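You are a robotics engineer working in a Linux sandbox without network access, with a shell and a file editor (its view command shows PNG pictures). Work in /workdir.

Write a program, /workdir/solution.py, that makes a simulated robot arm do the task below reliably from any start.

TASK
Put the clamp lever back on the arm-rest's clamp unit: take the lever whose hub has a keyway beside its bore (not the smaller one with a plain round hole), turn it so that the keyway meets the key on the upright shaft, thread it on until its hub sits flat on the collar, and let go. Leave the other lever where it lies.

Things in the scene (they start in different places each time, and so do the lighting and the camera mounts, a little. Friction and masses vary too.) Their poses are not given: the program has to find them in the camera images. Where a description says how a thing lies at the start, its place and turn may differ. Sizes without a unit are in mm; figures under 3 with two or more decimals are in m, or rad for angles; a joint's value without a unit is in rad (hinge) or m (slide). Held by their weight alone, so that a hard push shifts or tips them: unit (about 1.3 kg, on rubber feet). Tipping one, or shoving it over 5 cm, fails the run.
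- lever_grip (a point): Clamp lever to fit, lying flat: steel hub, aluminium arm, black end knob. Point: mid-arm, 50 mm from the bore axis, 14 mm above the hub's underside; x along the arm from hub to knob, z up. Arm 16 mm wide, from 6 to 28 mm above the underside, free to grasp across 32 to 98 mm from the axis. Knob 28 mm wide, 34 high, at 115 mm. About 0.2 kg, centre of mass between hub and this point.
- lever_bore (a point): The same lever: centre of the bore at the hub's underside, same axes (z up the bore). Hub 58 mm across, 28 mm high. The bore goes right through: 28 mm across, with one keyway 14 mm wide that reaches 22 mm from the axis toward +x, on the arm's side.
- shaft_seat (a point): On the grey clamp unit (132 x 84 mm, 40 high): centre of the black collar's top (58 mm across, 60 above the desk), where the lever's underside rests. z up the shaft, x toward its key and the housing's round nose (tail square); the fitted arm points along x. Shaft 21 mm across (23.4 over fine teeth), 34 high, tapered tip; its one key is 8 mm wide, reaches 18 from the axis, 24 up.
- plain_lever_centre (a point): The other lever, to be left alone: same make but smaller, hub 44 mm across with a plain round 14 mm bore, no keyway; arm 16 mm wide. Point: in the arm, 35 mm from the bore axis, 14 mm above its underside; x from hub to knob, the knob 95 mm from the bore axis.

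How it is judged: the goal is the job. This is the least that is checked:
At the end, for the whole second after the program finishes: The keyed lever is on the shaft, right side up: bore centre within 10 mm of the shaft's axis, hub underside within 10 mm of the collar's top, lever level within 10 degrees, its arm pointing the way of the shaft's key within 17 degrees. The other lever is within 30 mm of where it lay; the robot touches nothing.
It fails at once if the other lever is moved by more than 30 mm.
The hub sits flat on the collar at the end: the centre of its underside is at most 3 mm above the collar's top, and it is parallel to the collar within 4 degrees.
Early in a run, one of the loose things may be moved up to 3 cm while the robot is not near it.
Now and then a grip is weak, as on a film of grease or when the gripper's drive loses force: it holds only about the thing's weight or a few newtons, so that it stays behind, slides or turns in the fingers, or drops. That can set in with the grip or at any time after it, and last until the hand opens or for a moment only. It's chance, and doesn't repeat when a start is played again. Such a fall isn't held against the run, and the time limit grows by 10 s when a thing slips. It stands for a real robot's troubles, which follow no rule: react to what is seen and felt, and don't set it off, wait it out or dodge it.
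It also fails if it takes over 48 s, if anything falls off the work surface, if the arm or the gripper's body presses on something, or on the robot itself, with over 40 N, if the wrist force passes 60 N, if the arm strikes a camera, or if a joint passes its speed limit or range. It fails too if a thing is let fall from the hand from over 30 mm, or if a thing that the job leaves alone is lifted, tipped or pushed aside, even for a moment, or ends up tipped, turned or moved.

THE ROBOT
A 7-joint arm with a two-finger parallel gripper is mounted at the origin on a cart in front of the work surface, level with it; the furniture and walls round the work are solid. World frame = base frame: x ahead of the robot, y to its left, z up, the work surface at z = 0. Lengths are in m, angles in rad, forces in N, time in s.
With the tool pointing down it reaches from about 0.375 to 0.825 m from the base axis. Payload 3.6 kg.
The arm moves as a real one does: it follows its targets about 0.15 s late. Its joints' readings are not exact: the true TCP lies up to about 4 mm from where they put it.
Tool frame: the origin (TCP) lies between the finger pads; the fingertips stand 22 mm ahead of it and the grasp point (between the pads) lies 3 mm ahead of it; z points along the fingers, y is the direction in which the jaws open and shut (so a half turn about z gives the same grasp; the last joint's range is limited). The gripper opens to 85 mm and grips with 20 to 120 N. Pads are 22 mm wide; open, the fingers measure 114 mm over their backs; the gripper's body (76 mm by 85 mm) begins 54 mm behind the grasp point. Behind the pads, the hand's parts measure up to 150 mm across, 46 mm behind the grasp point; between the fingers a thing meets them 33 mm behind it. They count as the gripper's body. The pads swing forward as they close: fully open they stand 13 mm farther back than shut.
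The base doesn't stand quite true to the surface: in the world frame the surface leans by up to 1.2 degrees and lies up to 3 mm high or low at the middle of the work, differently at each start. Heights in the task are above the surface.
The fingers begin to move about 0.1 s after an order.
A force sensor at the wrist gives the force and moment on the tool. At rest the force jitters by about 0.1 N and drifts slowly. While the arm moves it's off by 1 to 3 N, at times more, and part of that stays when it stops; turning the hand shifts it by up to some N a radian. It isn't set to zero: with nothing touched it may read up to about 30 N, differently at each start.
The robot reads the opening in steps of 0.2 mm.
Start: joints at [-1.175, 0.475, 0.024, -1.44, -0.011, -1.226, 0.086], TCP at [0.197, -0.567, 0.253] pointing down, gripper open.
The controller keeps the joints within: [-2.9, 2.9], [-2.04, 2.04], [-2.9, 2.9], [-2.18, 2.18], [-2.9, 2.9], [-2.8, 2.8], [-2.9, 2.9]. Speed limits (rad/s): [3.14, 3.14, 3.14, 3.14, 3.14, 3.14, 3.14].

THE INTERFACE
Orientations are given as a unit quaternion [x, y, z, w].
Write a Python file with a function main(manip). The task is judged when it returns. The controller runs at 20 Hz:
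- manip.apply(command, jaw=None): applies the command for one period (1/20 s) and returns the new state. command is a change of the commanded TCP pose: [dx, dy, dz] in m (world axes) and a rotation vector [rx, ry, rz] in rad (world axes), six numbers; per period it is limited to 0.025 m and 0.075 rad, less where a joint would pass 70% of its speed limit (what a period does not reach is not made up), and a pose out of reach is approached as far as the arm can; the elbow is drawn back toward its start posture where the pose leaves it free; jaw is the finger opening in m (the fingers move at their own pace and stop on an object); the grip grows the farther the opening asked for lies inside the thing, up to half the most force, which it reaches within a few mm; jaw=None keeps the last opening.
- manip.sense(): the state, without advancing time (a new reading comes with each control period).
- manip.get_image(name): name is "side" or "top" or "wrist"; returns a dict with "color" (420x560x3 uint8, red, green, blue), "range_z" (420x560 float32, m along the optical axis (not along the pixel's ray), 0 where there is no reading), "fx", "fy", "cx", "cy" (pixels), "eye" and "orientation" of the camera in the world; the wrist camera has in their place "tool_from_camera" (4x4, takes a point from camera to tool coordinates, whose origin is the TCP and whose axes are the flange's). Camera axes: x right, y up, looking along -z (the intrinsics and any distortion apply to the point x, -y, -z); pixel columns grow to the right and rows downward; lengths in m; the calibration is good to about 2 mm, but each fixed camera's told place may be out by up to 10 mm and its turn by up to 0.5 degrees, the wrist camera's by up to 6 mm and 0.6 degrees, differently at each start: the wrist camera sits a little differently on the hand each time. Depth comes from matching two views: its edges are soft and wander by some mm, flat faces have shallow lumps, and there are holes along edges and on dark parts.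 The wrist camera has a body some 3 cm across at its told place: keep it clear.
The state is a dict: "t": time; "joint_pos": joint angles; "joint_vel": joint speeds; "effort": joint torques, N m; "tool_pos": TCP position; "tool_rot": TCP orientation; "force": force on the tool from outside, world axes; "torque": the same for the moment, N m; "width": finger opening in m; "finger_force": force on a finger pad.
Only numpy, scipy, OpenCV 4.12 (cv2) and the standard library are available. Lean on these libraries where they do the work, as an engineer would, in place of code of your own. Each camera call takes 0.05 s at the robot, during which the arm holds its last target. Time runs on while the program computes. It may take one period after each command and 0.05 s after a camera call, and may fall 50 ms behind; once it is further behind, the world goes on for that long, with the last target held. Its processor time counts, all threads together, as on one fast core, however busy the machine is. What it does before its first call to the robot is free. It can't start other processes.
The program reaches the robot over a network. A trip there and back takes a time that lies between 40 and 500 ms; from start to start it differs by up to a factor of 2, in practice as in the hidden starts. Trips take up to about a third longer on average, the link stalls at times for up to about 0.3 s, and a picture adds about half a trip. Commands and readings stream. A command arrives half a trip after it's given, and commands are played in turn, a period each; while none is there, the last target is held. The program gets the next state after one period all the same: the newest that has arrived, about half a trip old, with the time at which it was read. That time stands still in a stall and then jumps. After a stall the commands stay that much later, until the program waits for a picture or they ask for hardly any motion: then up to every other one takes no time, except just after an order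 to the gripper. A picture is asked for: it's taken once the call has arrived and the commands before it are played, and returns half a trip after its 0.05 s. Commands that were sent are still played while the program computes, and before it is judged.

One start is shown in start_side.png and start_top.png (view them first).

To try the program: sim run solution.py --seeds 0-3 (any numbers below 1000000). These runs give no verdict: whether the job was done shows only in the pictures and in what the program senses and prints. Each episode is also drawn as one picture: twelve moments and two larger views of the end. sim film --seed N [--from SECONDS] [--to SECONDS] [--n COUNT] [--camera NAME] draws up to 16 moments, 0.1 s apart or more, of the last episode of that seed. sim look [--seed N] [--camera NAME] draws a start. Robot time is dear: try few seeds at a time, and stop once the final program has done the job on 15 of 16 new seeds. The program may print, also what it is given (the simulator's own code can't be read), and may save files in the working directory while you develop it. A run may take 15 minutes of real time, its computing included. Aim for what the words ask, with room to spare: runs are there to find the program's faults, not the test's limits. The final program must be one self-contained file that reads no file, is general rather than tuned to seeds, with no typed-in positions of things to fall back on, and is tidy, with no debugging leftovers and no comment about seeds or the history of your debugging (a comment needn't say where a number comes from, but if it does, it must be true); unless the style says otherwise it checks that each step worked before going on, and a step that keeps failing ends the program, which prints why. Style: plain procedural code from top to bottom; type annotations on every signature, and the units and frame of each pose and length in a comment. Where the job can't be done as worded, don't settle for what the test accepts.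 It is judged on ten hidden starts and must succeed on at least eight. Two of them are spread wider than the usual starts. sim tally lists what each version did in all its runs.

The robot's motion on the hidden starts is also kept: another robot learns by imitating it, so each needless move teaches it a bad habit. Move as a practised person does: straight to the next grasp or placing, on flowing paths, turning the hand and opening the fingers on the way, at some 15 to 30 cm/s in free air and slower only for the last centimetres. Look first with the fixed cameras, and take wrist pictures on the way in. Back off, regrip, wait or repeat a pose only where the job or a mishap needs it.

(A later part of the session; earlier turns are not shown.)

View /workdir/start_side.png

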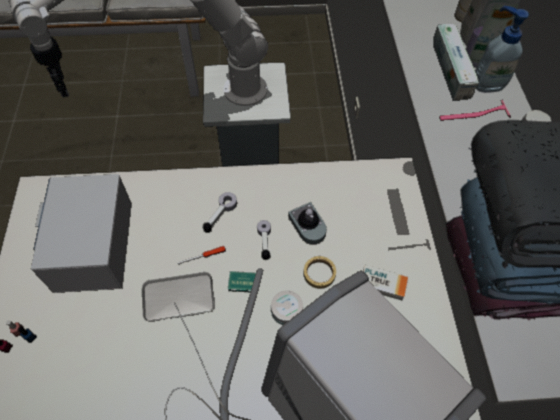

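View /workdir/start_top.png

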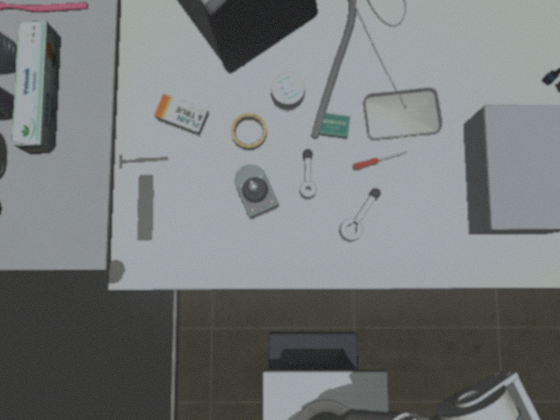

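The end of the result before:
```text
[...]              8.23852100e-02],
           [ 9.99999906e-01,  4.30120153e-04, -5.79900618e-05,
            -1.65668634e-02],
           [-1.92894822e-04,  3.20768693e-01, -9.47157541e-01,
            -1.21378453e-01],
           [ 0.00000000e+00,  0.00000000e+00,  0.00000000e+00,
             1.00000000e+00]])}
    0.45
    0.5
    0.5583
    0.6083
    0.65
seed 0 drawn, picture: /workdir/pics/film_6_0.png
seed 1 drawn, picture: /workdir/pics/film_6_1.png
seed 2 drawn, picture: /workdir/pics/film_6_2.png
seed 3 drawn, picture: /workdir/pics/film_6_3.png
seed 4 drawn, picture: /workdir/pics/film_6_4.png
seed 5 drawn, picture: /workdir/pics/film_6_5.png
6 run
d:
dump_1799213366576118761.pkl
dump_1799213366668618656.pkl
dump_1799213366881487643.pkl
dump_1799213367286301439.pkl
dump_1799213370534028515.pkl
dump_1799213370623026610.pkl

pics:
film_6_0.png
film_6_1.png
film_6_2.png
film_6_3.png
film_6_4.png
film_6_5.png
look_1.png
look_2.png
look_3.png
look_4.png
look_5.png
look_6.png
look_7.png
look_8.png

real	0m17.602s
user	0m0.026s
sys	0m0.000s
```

```bash
cd /workdir; cat > v.py <<'E'
import pickle,glob,numpy as np,cv2
from scipy.spatial.transform import Rotation as R
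def cloud(im):
    z=im['range_z'];v,u=np.indices(z.shape)
    p=np.stack([(u-im['cx'])/im['fx']*z,-(v-im['cy'])/im['fy']*z,-z],-1)
    return p@R.from_quat(im['orientation']).as_matrix().T+im['eye']
rows=[]
for f in sorted(glob.glob('d/dump*'))[:3]:
    d=pickle.load(open(f,'rb'));row=[]
    for n in('top','side'):
        im=d[n];P=cloud(im);ok=im['range_z']>0
        m=ok&(P[...,0]>.35)&(P[...,0]<.8)&(abs(P[...,1])<.4)&(abs(P[...,2])<.03)
        for k in range(4):
            A=np.c_[P[m][:,:2],np.ones(m.sum())];c=np.linalg.lstsq(A,P[m][:,2],rcond=None)[0]
            h=P[...,2]-P[...,0]*c[0]-P[...,1]*c[1]-c[2];m&=abs(h)<2.5*h[m].std()
        print(n,c,c@[.55,0,1],h[m].std())
        hv=cv2.applyColorMap(np.clip((h+.01)/.08*255,0,255).astype(np.uint8),cv2.COLORMAP_TURBO);hv[~ok]=0
        sl=np.s_[110:300,150:460] if n=='top' else np.s_[130:320,100:410]
        row.append(np.vstack([im['color'][sl][...,::-1],hv[sl]]))
        b=ok&(P[...,2]>.08)&(P[...,1]<-.25)&(P[...,0]>.35)&(P[...,0]<.85)&(P[...,1]>-.7)&(P[...,2]<.3)
        print('box',np.percentile(P[b],[1,50,99],axis=0))
    rows.append(np.vstack(row))
cv2.imwrite('m.png',cv2.resize(np.hstack(rows),None,fx=2,fy=2,interpolation=cv2.INTER_NEAREST))
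im=d['top'];P=cloud(im)
hv=cv2.applyColorMap(np.clip((P[...,2]+.01)/.5*255,0,255).astype(np.uint8),cv2.COLORMAP_TURBO)
im=d['side'];P=cloud(im)
hv2=cv2.applyColorMap(np.clip((P[...,2]+.01)/.5*255,0,255).astype(np.uint8),cv2.COLORMAP_TURBO)
cv2.imwrite('m2.png',np.hstack([hv,hv2]))
E
python3 v.py
```

View /workdir/m.png

View /workdir/m2.png

View /workdir/pics/film_6_0.png

```text
top [ 0.00911666  0.01748588 -0.00159707] 0.0034170970258254455 0.0035971236197057856
box [[ 0.50423266 -0.57229453  0.08681793]
 [ 0.64859184 -0.45890077  0.16537784]
 [ 0.79890417 -0.37358447  0.17258762]]
side [ 0.01511578  0.02135786 -0.02025173] -0.011938046951246789 0.004678216954447987
box [[ 0.50952708 -0.58558918  0.08391961]
 [ 0.69205196 -0.46562994  0.14830869]
 [ 0.81469688 -0.37293936  0.15863288]]
top [ 0.01749355 -0.00187543 -0.01245333] -0.002831874454322472 0.003502805882444356
box [[ 0.49775779 -0.57284817  0.0857954 ]
 [ 0.64348203 -0.46404226  0.16871128]
 [ 0.7918908  -0.38584953  0.17662709]]
side [ 0.02566735 -0.00171707 -0.02186938] -0.007752332071188493 0.004407785794160841
box [[ 0.50048744 -0.594092    0.08429645]
 [ 0.68217692 -0.47202972  0.16418227]
 [ 0.80036817 -0.38144069  0.1732798 ]]
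top [-0.0171587   0.00462025  0.00368516] -0.0057521220949051915 0.0034608500247506275
box [[ 0.49421201 -0.56026553  0.08652676]
 [ 0.64133361 -0.44849797  0.15947898]
 [ 0.79270465 -0.36591488  0.16815433]]
side [-0.01249476 -0.00350739  0.00887184] 0.0019997250480435517 0.004311094775284815
box [[ 0.49515611 -0.59088726  0.08403746]
 [ 0.68457943 -0.47027027  0.16805397]
 [ 0.80283721 -0.37911448  0.17833289]]
```

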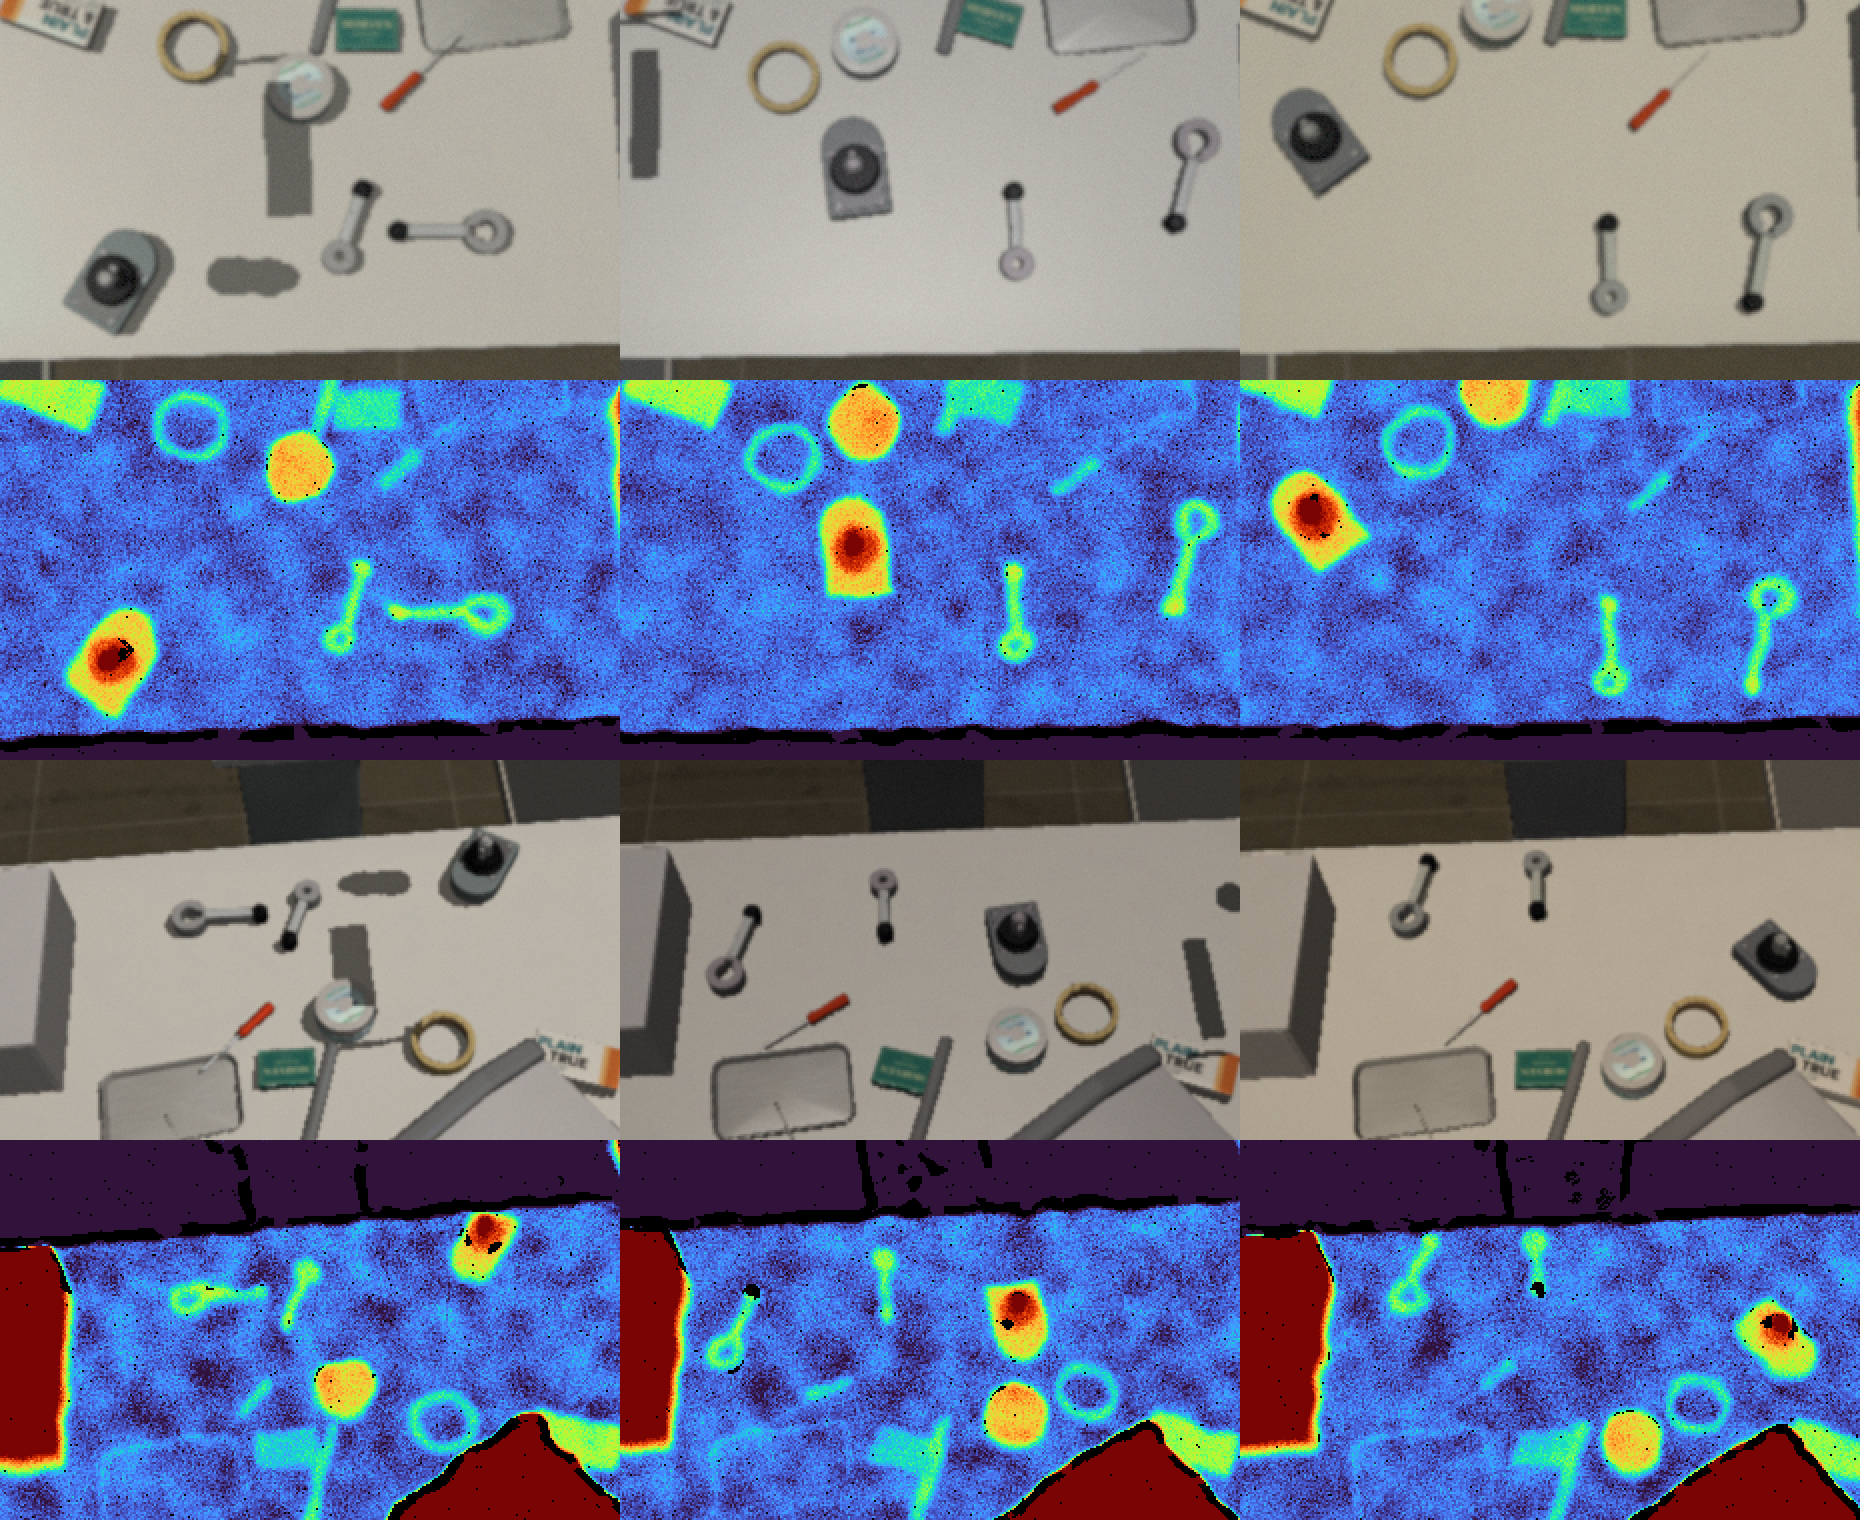

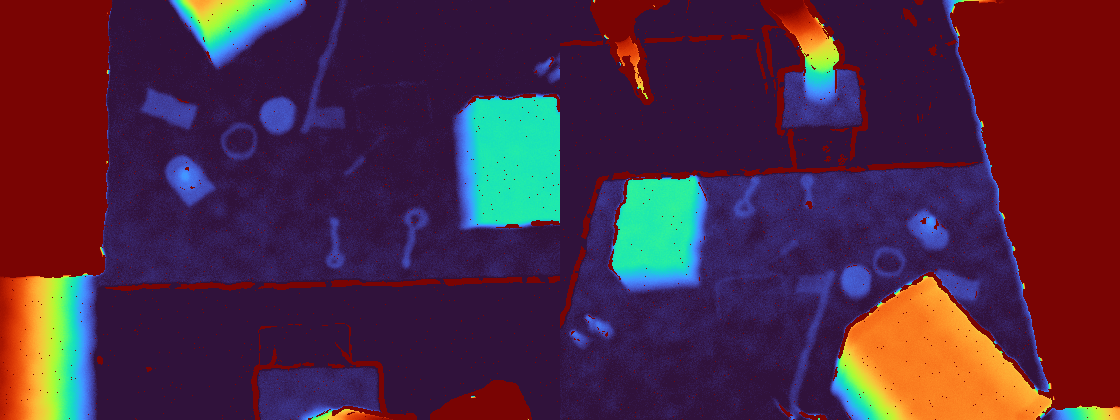

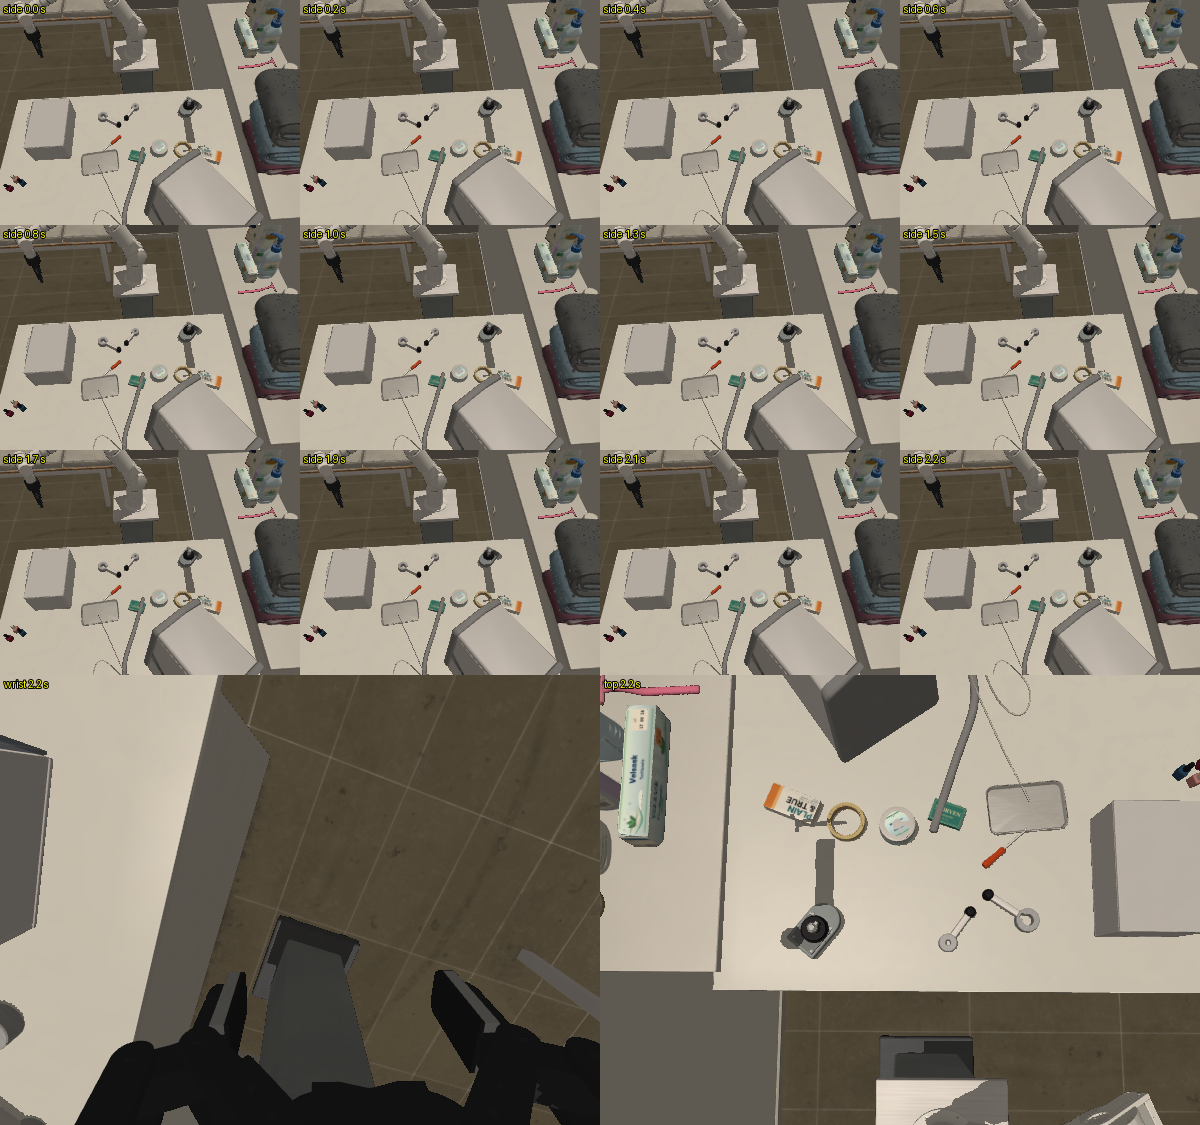

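```bash
cd /workdir; cat > co.py <<'E'
import numpy as np, cv2, time
from scipy.spatial.transform import Rotation as R
def cam_points(im):
    z=im['range_z'];v,u=np.indices(z.shape,dtype=np.float32)
    return np.stack([(u-im['cx'])/im['fx']*z,-(v-im['cy'])/im['fy']*z,-z],-1)[z>0]
def fit_plane(P):
    m=abs(P[:,2])<.025
    for k in range(5):
        c=np.linalg.lstsq(np.c_[P[m,:2],np.ones(m.sum())],P[m,2],rcond=None)[0]
        h=P[:,2]-P[:,:2]@c[:2]-c[2];m=abs(h)<2.5*1.48*np.median(abs(h[m]))
    return c
def hmap(P,c,lo,hi,cell):
    n=np.round((hi-lo)/cell).astype(int);ij=np.round((P[:,:2]-lo)/cell).astype(int)
    ok=((ij>=0)&(ij<n)).all(1);h=np.clip(P[ok,2]-P[ok,:2]@c[:2]-c[2],0,.11);k=ij[ok,1]*n[0]+ij[ok,0]
    s,w=[np.bincount(k,x,n.prod()).reshape(n[::-1]).astype(np.float32) for x in (h,None)]
    return (s+.1*cv2.GaussianBlur(s,(0,0),1.2))/(w+.1*cv2.GaussianBlur(w,(0,0),1.2)+1e-6)
def lever_h(x,y,hub=.029,bore=.014,knob=.115):
    r=np.hypot(x,y)
    h=np.where((r<hub)|((x>0)&(x<knob)&(abs(y)<.008)),.028,0)*(r>bore)
    return np.where(np.hypot(x-knob,y)<.014,.034,h)
def plain_h(x,y): return lever_h(x,y,.022,.007,.095)
def unit_h(x,y):
    r=np.hypot(x,y)
    return np.select([r<.011,r<.029,((x>-.066)&(x<.024)&(abs(y)<.042))|(np.hypot(x-.024,y)<.042)],[.094,.06,.04])
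def match(H,lo,cell,f,yaws):
    n=int(.145/cell);g=np.arange(-n,n+1)*cell;X,Y=np.meshgrid(g,g);best=(9,)
    Hp=cv2.copyMakeBorder(H,n,n,n,n,cv2.BORDER_CONSTANT)
    for a in yaws:
        T=f(X*np.cos(a)+Y*np.sin(a),-X*np.sin(a)+Y*np.cos(a)).astype(np.float32)
        M=cv2.dilate((T>0).astype(np.float32),np.ones((5,5)));T=cv2.GaussianBlur(T,(0,0),.003/cell)
        S=cv2.matchTemplate(Hp,T,cv2.TM_SQDIFF,mask=M)/(T*T).sum()
        v,_,l,_=cv2.minMaxLoc(S)
        if v<best[0]:best=(v,lo+np.array(l)*cell,a)
    return best
def coarse(im):
    P=cam_points(im)@R.from_quat(im['orientation']).as_matrix().T+im['eye']
    lo,hi=np.array([.28,-.45]),np.array([.84,.5])
    P=P[((P[:,:2]>lo)&(P[:,:2]<hi)).all(1)];c=fit_plane(P[::5]);H=hmap(P,c,lo,hi,.004)
    return [match(H,lo,.004,f,np.radians(np.arange(-180,180,6))) for f in (lever_h,plain_h,unit_h)]
if __name__=='__main__':
    import glob,pickle
    cv2.setNumThreads(1)
    for f in sorted(glob.glob('d/dump*')):
        d=pickle.load(open(f,'rb'));t=time.process_time();r=coarse(d['top'])
        print([(round(v,2),p.round(3).tolist(),round(np.degrees(a))) for v,p,a in r],time.process_time()-t)
E
python3 co.py
```

```text
[(0.15, [0.52, -0.194], 90), (0.1, [0.488, -0.002], -18), (0.23, [0.724, 0.046], -180)] 1.0867630199999998
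[(0.1, [0.636, -0.326], 162), (0.09, [0.476, -0.078], 0), (0.03, [0.608, 0.134], 6)] 0.8835848599999998
[(0.12, [0.516, -0.254], 162), (0.1, [0.416, -0.038], 0), (0.24, [0.796, 0.094], 90)] 0.88301798
[(0.17, [0.54, -0.214], 60), (0.08, [0.484, -0.014], -36), (0.22, [0.784, 0.11], 156)] 0.8831617290000002
[(0.13, [0.44, -0.254], 60), (0.07, [0.476, -0.03], 18), (0.04, [0.564, 0.222], -36)] 0.88283647
[(0.11, [0.484, -0.17], -12), (0.1, [0.448, -0.246], -6), (0.23, [0.768, 0.126], -156)] 0.8788983000000004
```

```bash
cd /workdir; cat > v2.py <<'E'
from co import *
import glob,pickle
d=pickle.load(open(sorted(glob.glob('d/dump*'))[2],'rb'))
P=np.vstack([cam_points(d[n])@R.from_quat(d[n]['orientation']).as_matrix().T+d[n]['eye'] for n in('top','side')])
C=np.vstack([d[n]['color'][d[n]['range_z']>0] for n in('top','side')])[:,::-1]
def view(a,b,lo,key):
    im=np.full((900,900,3),60,np.uint8);o=np.argsort(key)
    u=((P[o,a]-lo[0])*500).astype(int);v=899-((P[o,b]-lo[1])*500).astype(int);ok=(u>=0)&(u<900)&(v>=0)&(v<900)
    im[v[ok],u[ok]]=C[o][ok]
    for k in np.arange(-1,2,.2):
        x=int((k-lo[0])*500);y=899-int((k-lo[1])*500)
        cv2.line(im,(x,0),(x,899),(0,120,0));cv2.line(im,(0,y),(899,y),(0,120,0));cv2.putText(im,f'{k:.1f}',(x,890),0,.4,(0,255,255));cv2.putText(im,f'{k:.1f}',(0,y),0,.4,(0,255,255))
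    return im
cv2.imwrite('m.png',np.hstack([view(0,1,(-.3,-.9),P[:,2]),view(1,2,(-.9,-.3),-P[:,0])]))
E
python3 v2.py
```

View /workdir/m.png

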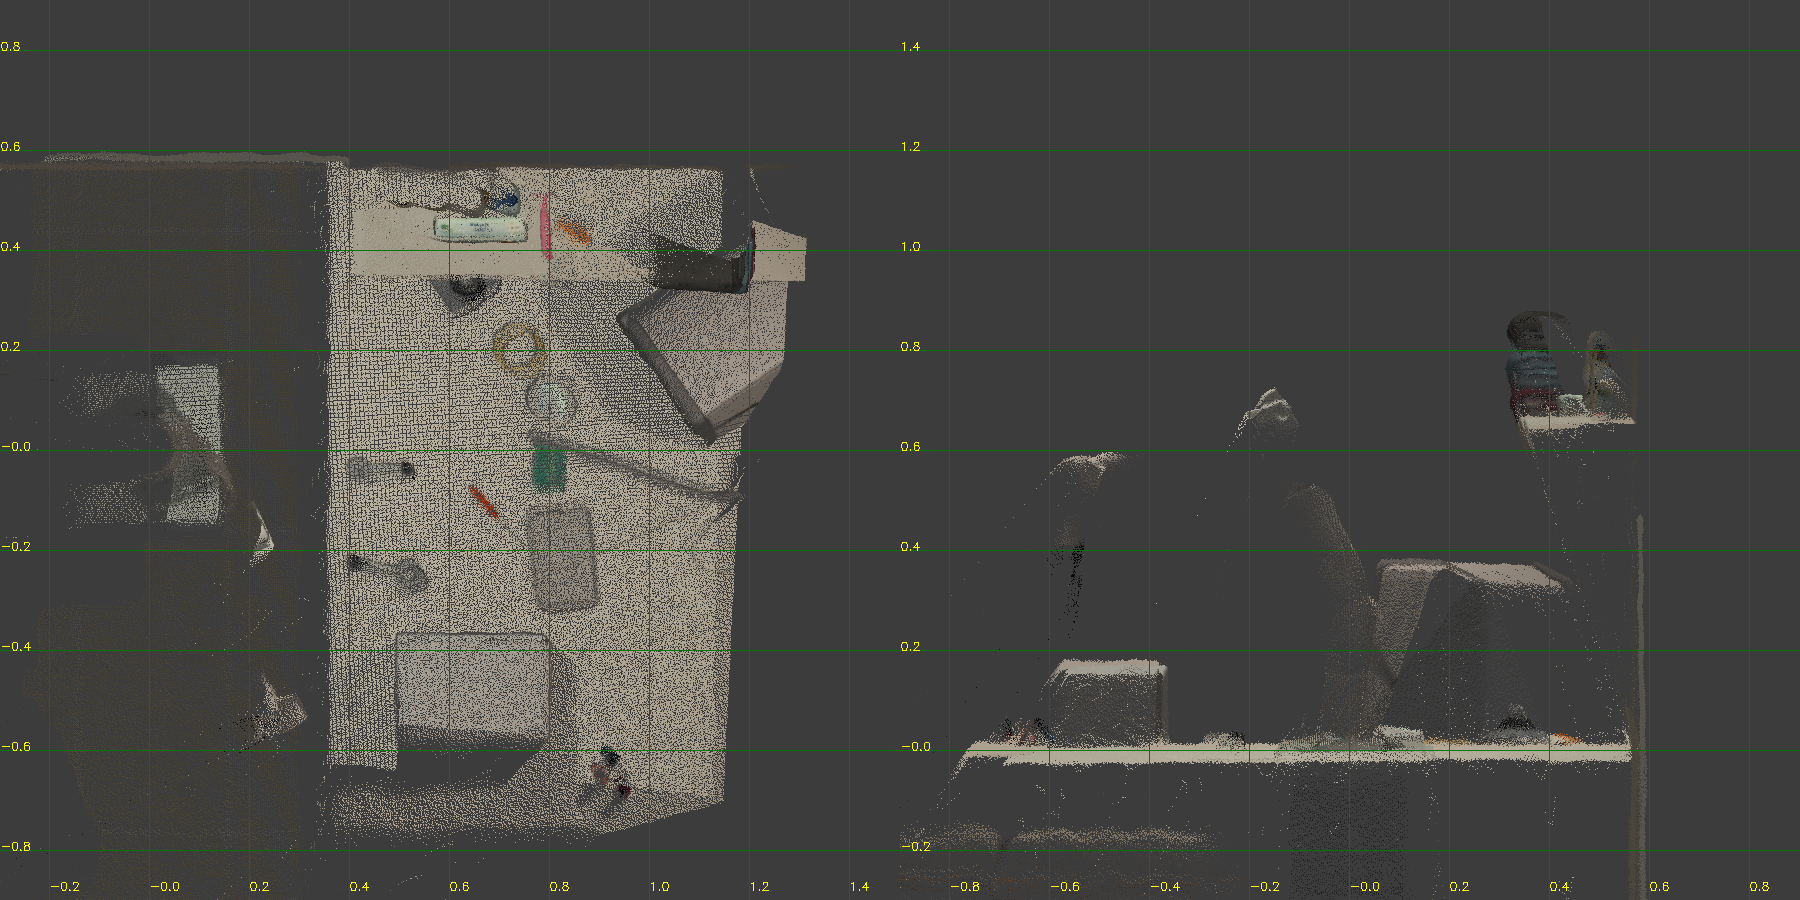

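```bash
cd /workdir; sed -i 's/P=P\[((P\[:,:2\]>lo)&(P\[:,:2\]<hi)).all(1)\]/P=P[((P[:,:2]>lo)\&(P[:,:2]<hi)).all(1)\&(P[:,2]<.3)]/' co.py; python3 co.py
sed '/^if __name__/,$d' co.py > ex.py; cat >> ex.py <<'E'
import pickle
def down(a): return R.from_euler('z',a)*R.from_euler('x',np.pi)
def main(m):
    log=[];pics=[]
    top=m.get_image('top');lv,pl,un=coarse(top);print(lv,pl,un)
    s=m.apply([0]*6);C={'p':s['tool_pos'].copy(),'a':np.arctan2(*R.from_quat(s['tool_rot']).apply([1,0,0])[1::-1])}
    def step(p,a,jaw=None):
        s=m.apply(np.r_[p-C['p'],0,0,a-C['a']],jaw);C['p']=p;C['a']=a;log.append((p,a,jaw,s));return s
    def go(p,a,jaw=None,v=.25,w=8):
        p=np.array(p);p0,a0=C['p'],C['a'];n=int(max(np.linalg.norm(p-p0)/v*1.5,abs(a-a0)/1.4*1.5,.5)*20)+1
        for i in range(1,n+1):
            u=i/n;u=u*u*(3-2*u);step(p0+(p-p0)*u,a0+(a-a0)*u,jaw)
        for i in range(w): s=step(p,a,jaw)
    def pic(tag):
        s0=m.sense();im=m.get_image('wrist');s=m.sense();pics.append((tag,im,s))
        a=np.arctan2(*R.from_quat(s['tool_rot']).apply([1,0,0])[1::-1])
        print(tag,round(s0['t'],2),round(s['t'],2),'err',((s['tool_pos']-C['p'])*1e3).round(1),np.degrees((R.from_quat(s['tool_rot'])*down(C['a']).inv()).as_rotvec()).round(2),s['joint_pos'].round(2),s['width'],s['finger_force'],s['force'].round(1))
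    _,p,a=lv;g=p+.047*np.array([np.cos(a),np.sin(a)]);az=np.arctan2(g[1],g[0])
    a=az+(a-az+np.pi)%(2*np.pi)-np.pi
    pic('start')
    go([*g,.2],a,.045);pic('h200')
    go([*g,.13],a);pic('h130')
    go([*g,.09],a);pic('h90')
    go([*g,.032],a,v=.1);pic('h32')
    go([*g,.032],a,0.,w=8);pic('closed')
    go([*g,.14],a);pic('lifted')
    _,q,b=un;h=q+.047*np.array([np.cos(b),np.sin(b)])
    d=np.array([np.sin(b),-np.cos(b)])
    go([*(h+.09*d),.14],b);pic('u90')
    go([*(h+.06*d),.14],b);pic('u60')
    go([*(h+.0*d),.14],b);pic('u0')
    go([*(h-.06*d),.14],b);pic('u-60')
    pickle.dump((top,log,pics),open(f'/workdir/d/ex_{int(q[1]*1000)}.pkl','wb'))
E
sim run ex.py --seeds 1,4
```

```text
[(0.15, [0.52, -0.194], 90), (0.1, [0.488, -0.002], -18), (0.04, [0.472, 0.298], -30)] 0.91805792
[(0.1, [0.636, -0.326], 162), (0.09, [0.476, -0.078], 0), (0.03, [0.608, 0.134], 6)] 0.8604094289999997
[(0.12, [0.516, -0.254], 162), (0.1, [0.416, -0.038], 0), (0.03, [0.636, 0.346], 36)] 0.86437301
[(0.17, [0.54, -0.214], 60), (0.08, [0.484, -0.014], -36), (0.03, [0.52, 0.31], -42)] 0.8771523099999996
[(0.13, [0.44, -0.254], 60), (0.07, [0.476, -0.03], 18), (0.04, [0.564, 0.222], -36)] 0.9081025599999997
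[(0.11, [0.484, -0.17], -12), (0.1, [0.448, -0.246], -6), (0.03, [0.504, 0.35], -18)] 0.8738169400000002
seed 1: stopped at 7.60 s: the force at the wrist passed 60 N (7.6 s, 0.65 s of it while the program computed)
  peaks (forces smoothed over 0.04 s; joint_speed as a share of its limit): {'wrist_N': 62.82, 'joint_speed': 0.53}
  printed:
    (0.1187053918838501, array([ 0.516, -0.254]), np.float64(2.827433388230814)) (0.10279396176338196, array([ 0.416, -0.038]), np.float64(0.0)) (0.030692411586642265, array([0.636, 0.346]), np.float64(0.6283185307179586))
    start 0.87 1.09 err [-0.  0.  0.] [ 0.   -0.07 -0.  ] [-1.18  0.48  0.03 -1.44 -0.01 -1.23  0.08] 0.085436 0.0 [ 1.2 -8.3 -3.7]
    h200 4.09 4.32 err [0.5 0.5 0.5] [-0.   -0.03 -0.06] [-0.09  0.5  -0.42 -1.63  0.23 -1.06  2.88] 0.044944 0.0 [-3.4 -5.9 -4. ]
    h130 5.27 5.49 err [ 0.2 -0.5  0.4] [-0.01 -0.03 -0.15] [-0.11  0.58 -0.39 -1.71  0.27 -0.91  2.84] 0.044944 0.0 [-3.4 -5.7 -3.7]
    h90 6.44 6.66 err [ 0.2 -0.4  0.3] [-0.   -0.02 -0.14] [-0.13  0.64 -0.37 -1.74  0.3  -0.82  2.82] 0.044944 0.0 [-3.6 -5.8 -3.9]
seed 4: ran (18.3 s, 0.66 s of it while the program computed)
  peaks (forces smoothed over 0.04 s; joint_speed as a share of its limit): {'wrist_N': 5.08, 'joint_speed': 0.49}
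  printed:
    (0.1250188946723938, array([ 0.44 , -0.254]), np.float64(1.0471975511965976)) (0.07299193739891052, array([ 0.476, -0.03 ]), np.float64(0.3141592653589793)) (0.03657374158501625, array([0.564, 0.222]), np.float64(-0.6283185307179586))
    start 0.87 1.09 err [0. 0. 0.] [ 0.02 -0.27  0.  ] [-1.18  0.48  0.03 -1.44 -0.01 -1.22  0.08] 0.085436 0.0 [-10.3  -0.8  -3.1]
    h200 4.18 4.41 err [-1.9 -1.7  0.3] [-0.01  0.09 -0.21] [-0.57  0.32  0.29 -1.83 -0.11 -1.01 -1.28] 0.044944 0.0 [-6.4 -0.5 -2.9]
    h130 5.36 5.58 err [-1.   2.1 -0.3] [0.05 0.12 0.22] [-0.47  0.42  0.18 -1.89 -0.1  -0.84 -1.3 ] 0.044944 0.0 [-6.1  0.4 -2.7]
    h90 6.53 6.75 err [-2.2  1.1 -0.5] [0.05 0.18 0.05] [-0.42  0.49  0.1  -1.91 -0.07 -0.75 -1.32] 0.044944 0.0 [-6.5 -0.2 -3.1]
    h32 8.05 8.28 err [-2.1  1.  -0.3] [0.05 0.15 0.04] [-0.37  0.6   0.03 -1.93 -0.03 -0.62 -1.36] 0.044944 0.0 [-6.5  0.4 -3.1]
    closed 9.23 9.44 err [-0.2  0.3  0.4] [-0.02 -0.03  0.05] [-0.35  0.6   0.01 -1.92 -0.01 -0.62 -1.38] 0.015052 46.64171254669782 [-6.1 -0.8  0.7]
    lifted 10.5 10.71 err [-0.7  0.5 -0.3] [0.02 0.06 0.02] [-0.33  0.44 -0.02 -1.84  0.01 -0.87 -1.4 ] 0.014628 65.99835625871492 [-6.4 -0.2 -5.5]
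    u90 13.22 13.43 err [0.8 1.6 0.6] [ 0.02 -0.07  0.1 ] [ 0.46  0.58 -0.24 -1.63  0.16 -0.95  0.8 ] 0.014628 66.07035115834151 [-9.  -0.9 -5.2]
    u60 14.38 14.6 err [ 0.1  1.6 -0.7] [-0.04  0.04  0.14] [ 0.44  0.6  -0.16 -1.58  0.11 -0.97  0.87] 0.014628 66.07482452964177 [-9.5 -1.9 -5.2]
    u0 15.56 15.78 err [-0.4  1.2  0.2] [-0.01 -0.01  0.09] [ 0.44  0.66 -0.09 -1.45  0.06 -1.03  0.97] 0.014628 66.06123007237329 [-9.3 -1.9 -5.2]
    u-60 16.73 16.94 err [-0.9  2.1  0.1] [0.01 0.   0.16] [ 0.45  0.73 -0.02 -1.3   0.02 -1.11  1.05] 0.014628 66.05978693172801 [-9.6 -1.4 -5.3]
seed 1 drawn, picture: /workdir/pics/film_8_1.png
seed 4 drawn, picture: /workdir/pics/film_8_4.png
2 run
```

View /workdir/pics/film_8_1.png

```bash
cd /workdir; ls d; cat > v3.py <<'E'
import pickle,sys,cv2,numpy as np
top,log,pics=pickle.load(open(sys.argv[1],'rb'))
o=[]
for tag,im,s in pics[1:]:
    z=im['range_z'];hv=cv2.applyColorMap(np.clip((z-.08)/.28*255,0,255).astype(np.uint8),cv2.COLORMAP_TURBO);hv[z==0]=0
    c=im['color'][...,::-1].copy();cv2.putText(c,tag,(5,20),0,.7,(0,0,255),2);o.append(np.vstack([c,hv]))
o=[o[i] for i in (0,1,2,4,5,6,7,8)]
cv2.imwrite('m.png',np.vstack([np.hstack(o[:4]),np.hstack(o[4:8])]))
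E
python3 v3.py d/ex_222.pkl
```

View /workdir/m.png

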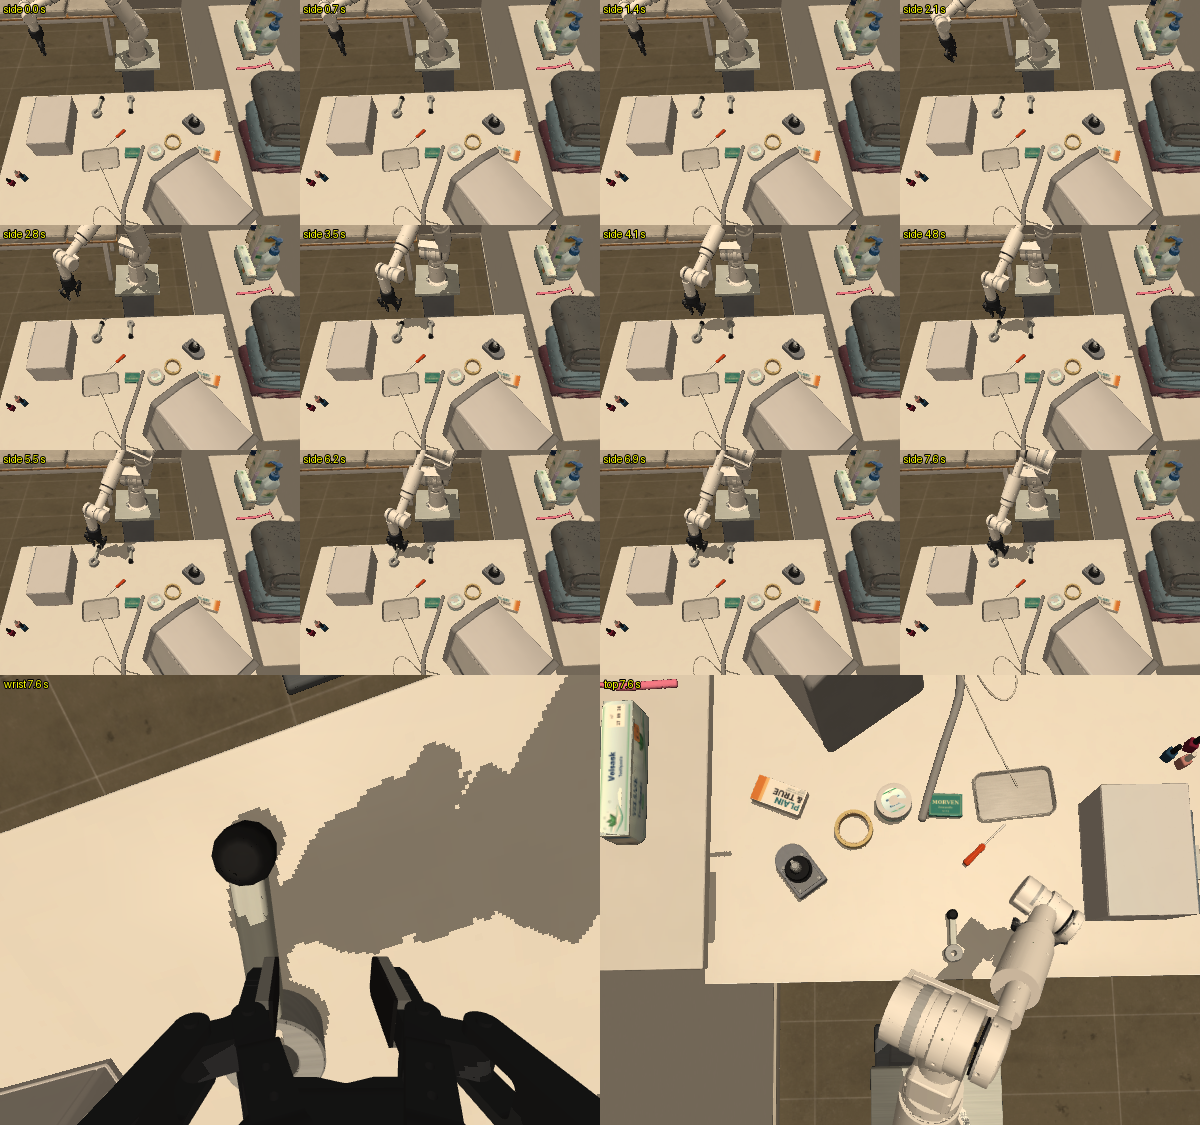

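```text
dump_1799213366576118761.pkl
dump_1799213366668618656.pkl
dump_1799213366881487643.pkl
dump_1799213367286301439.pkl
dump_1799213370534028515.pkl
dump_1799213370623026610.pkl
ex_222.pkl
```

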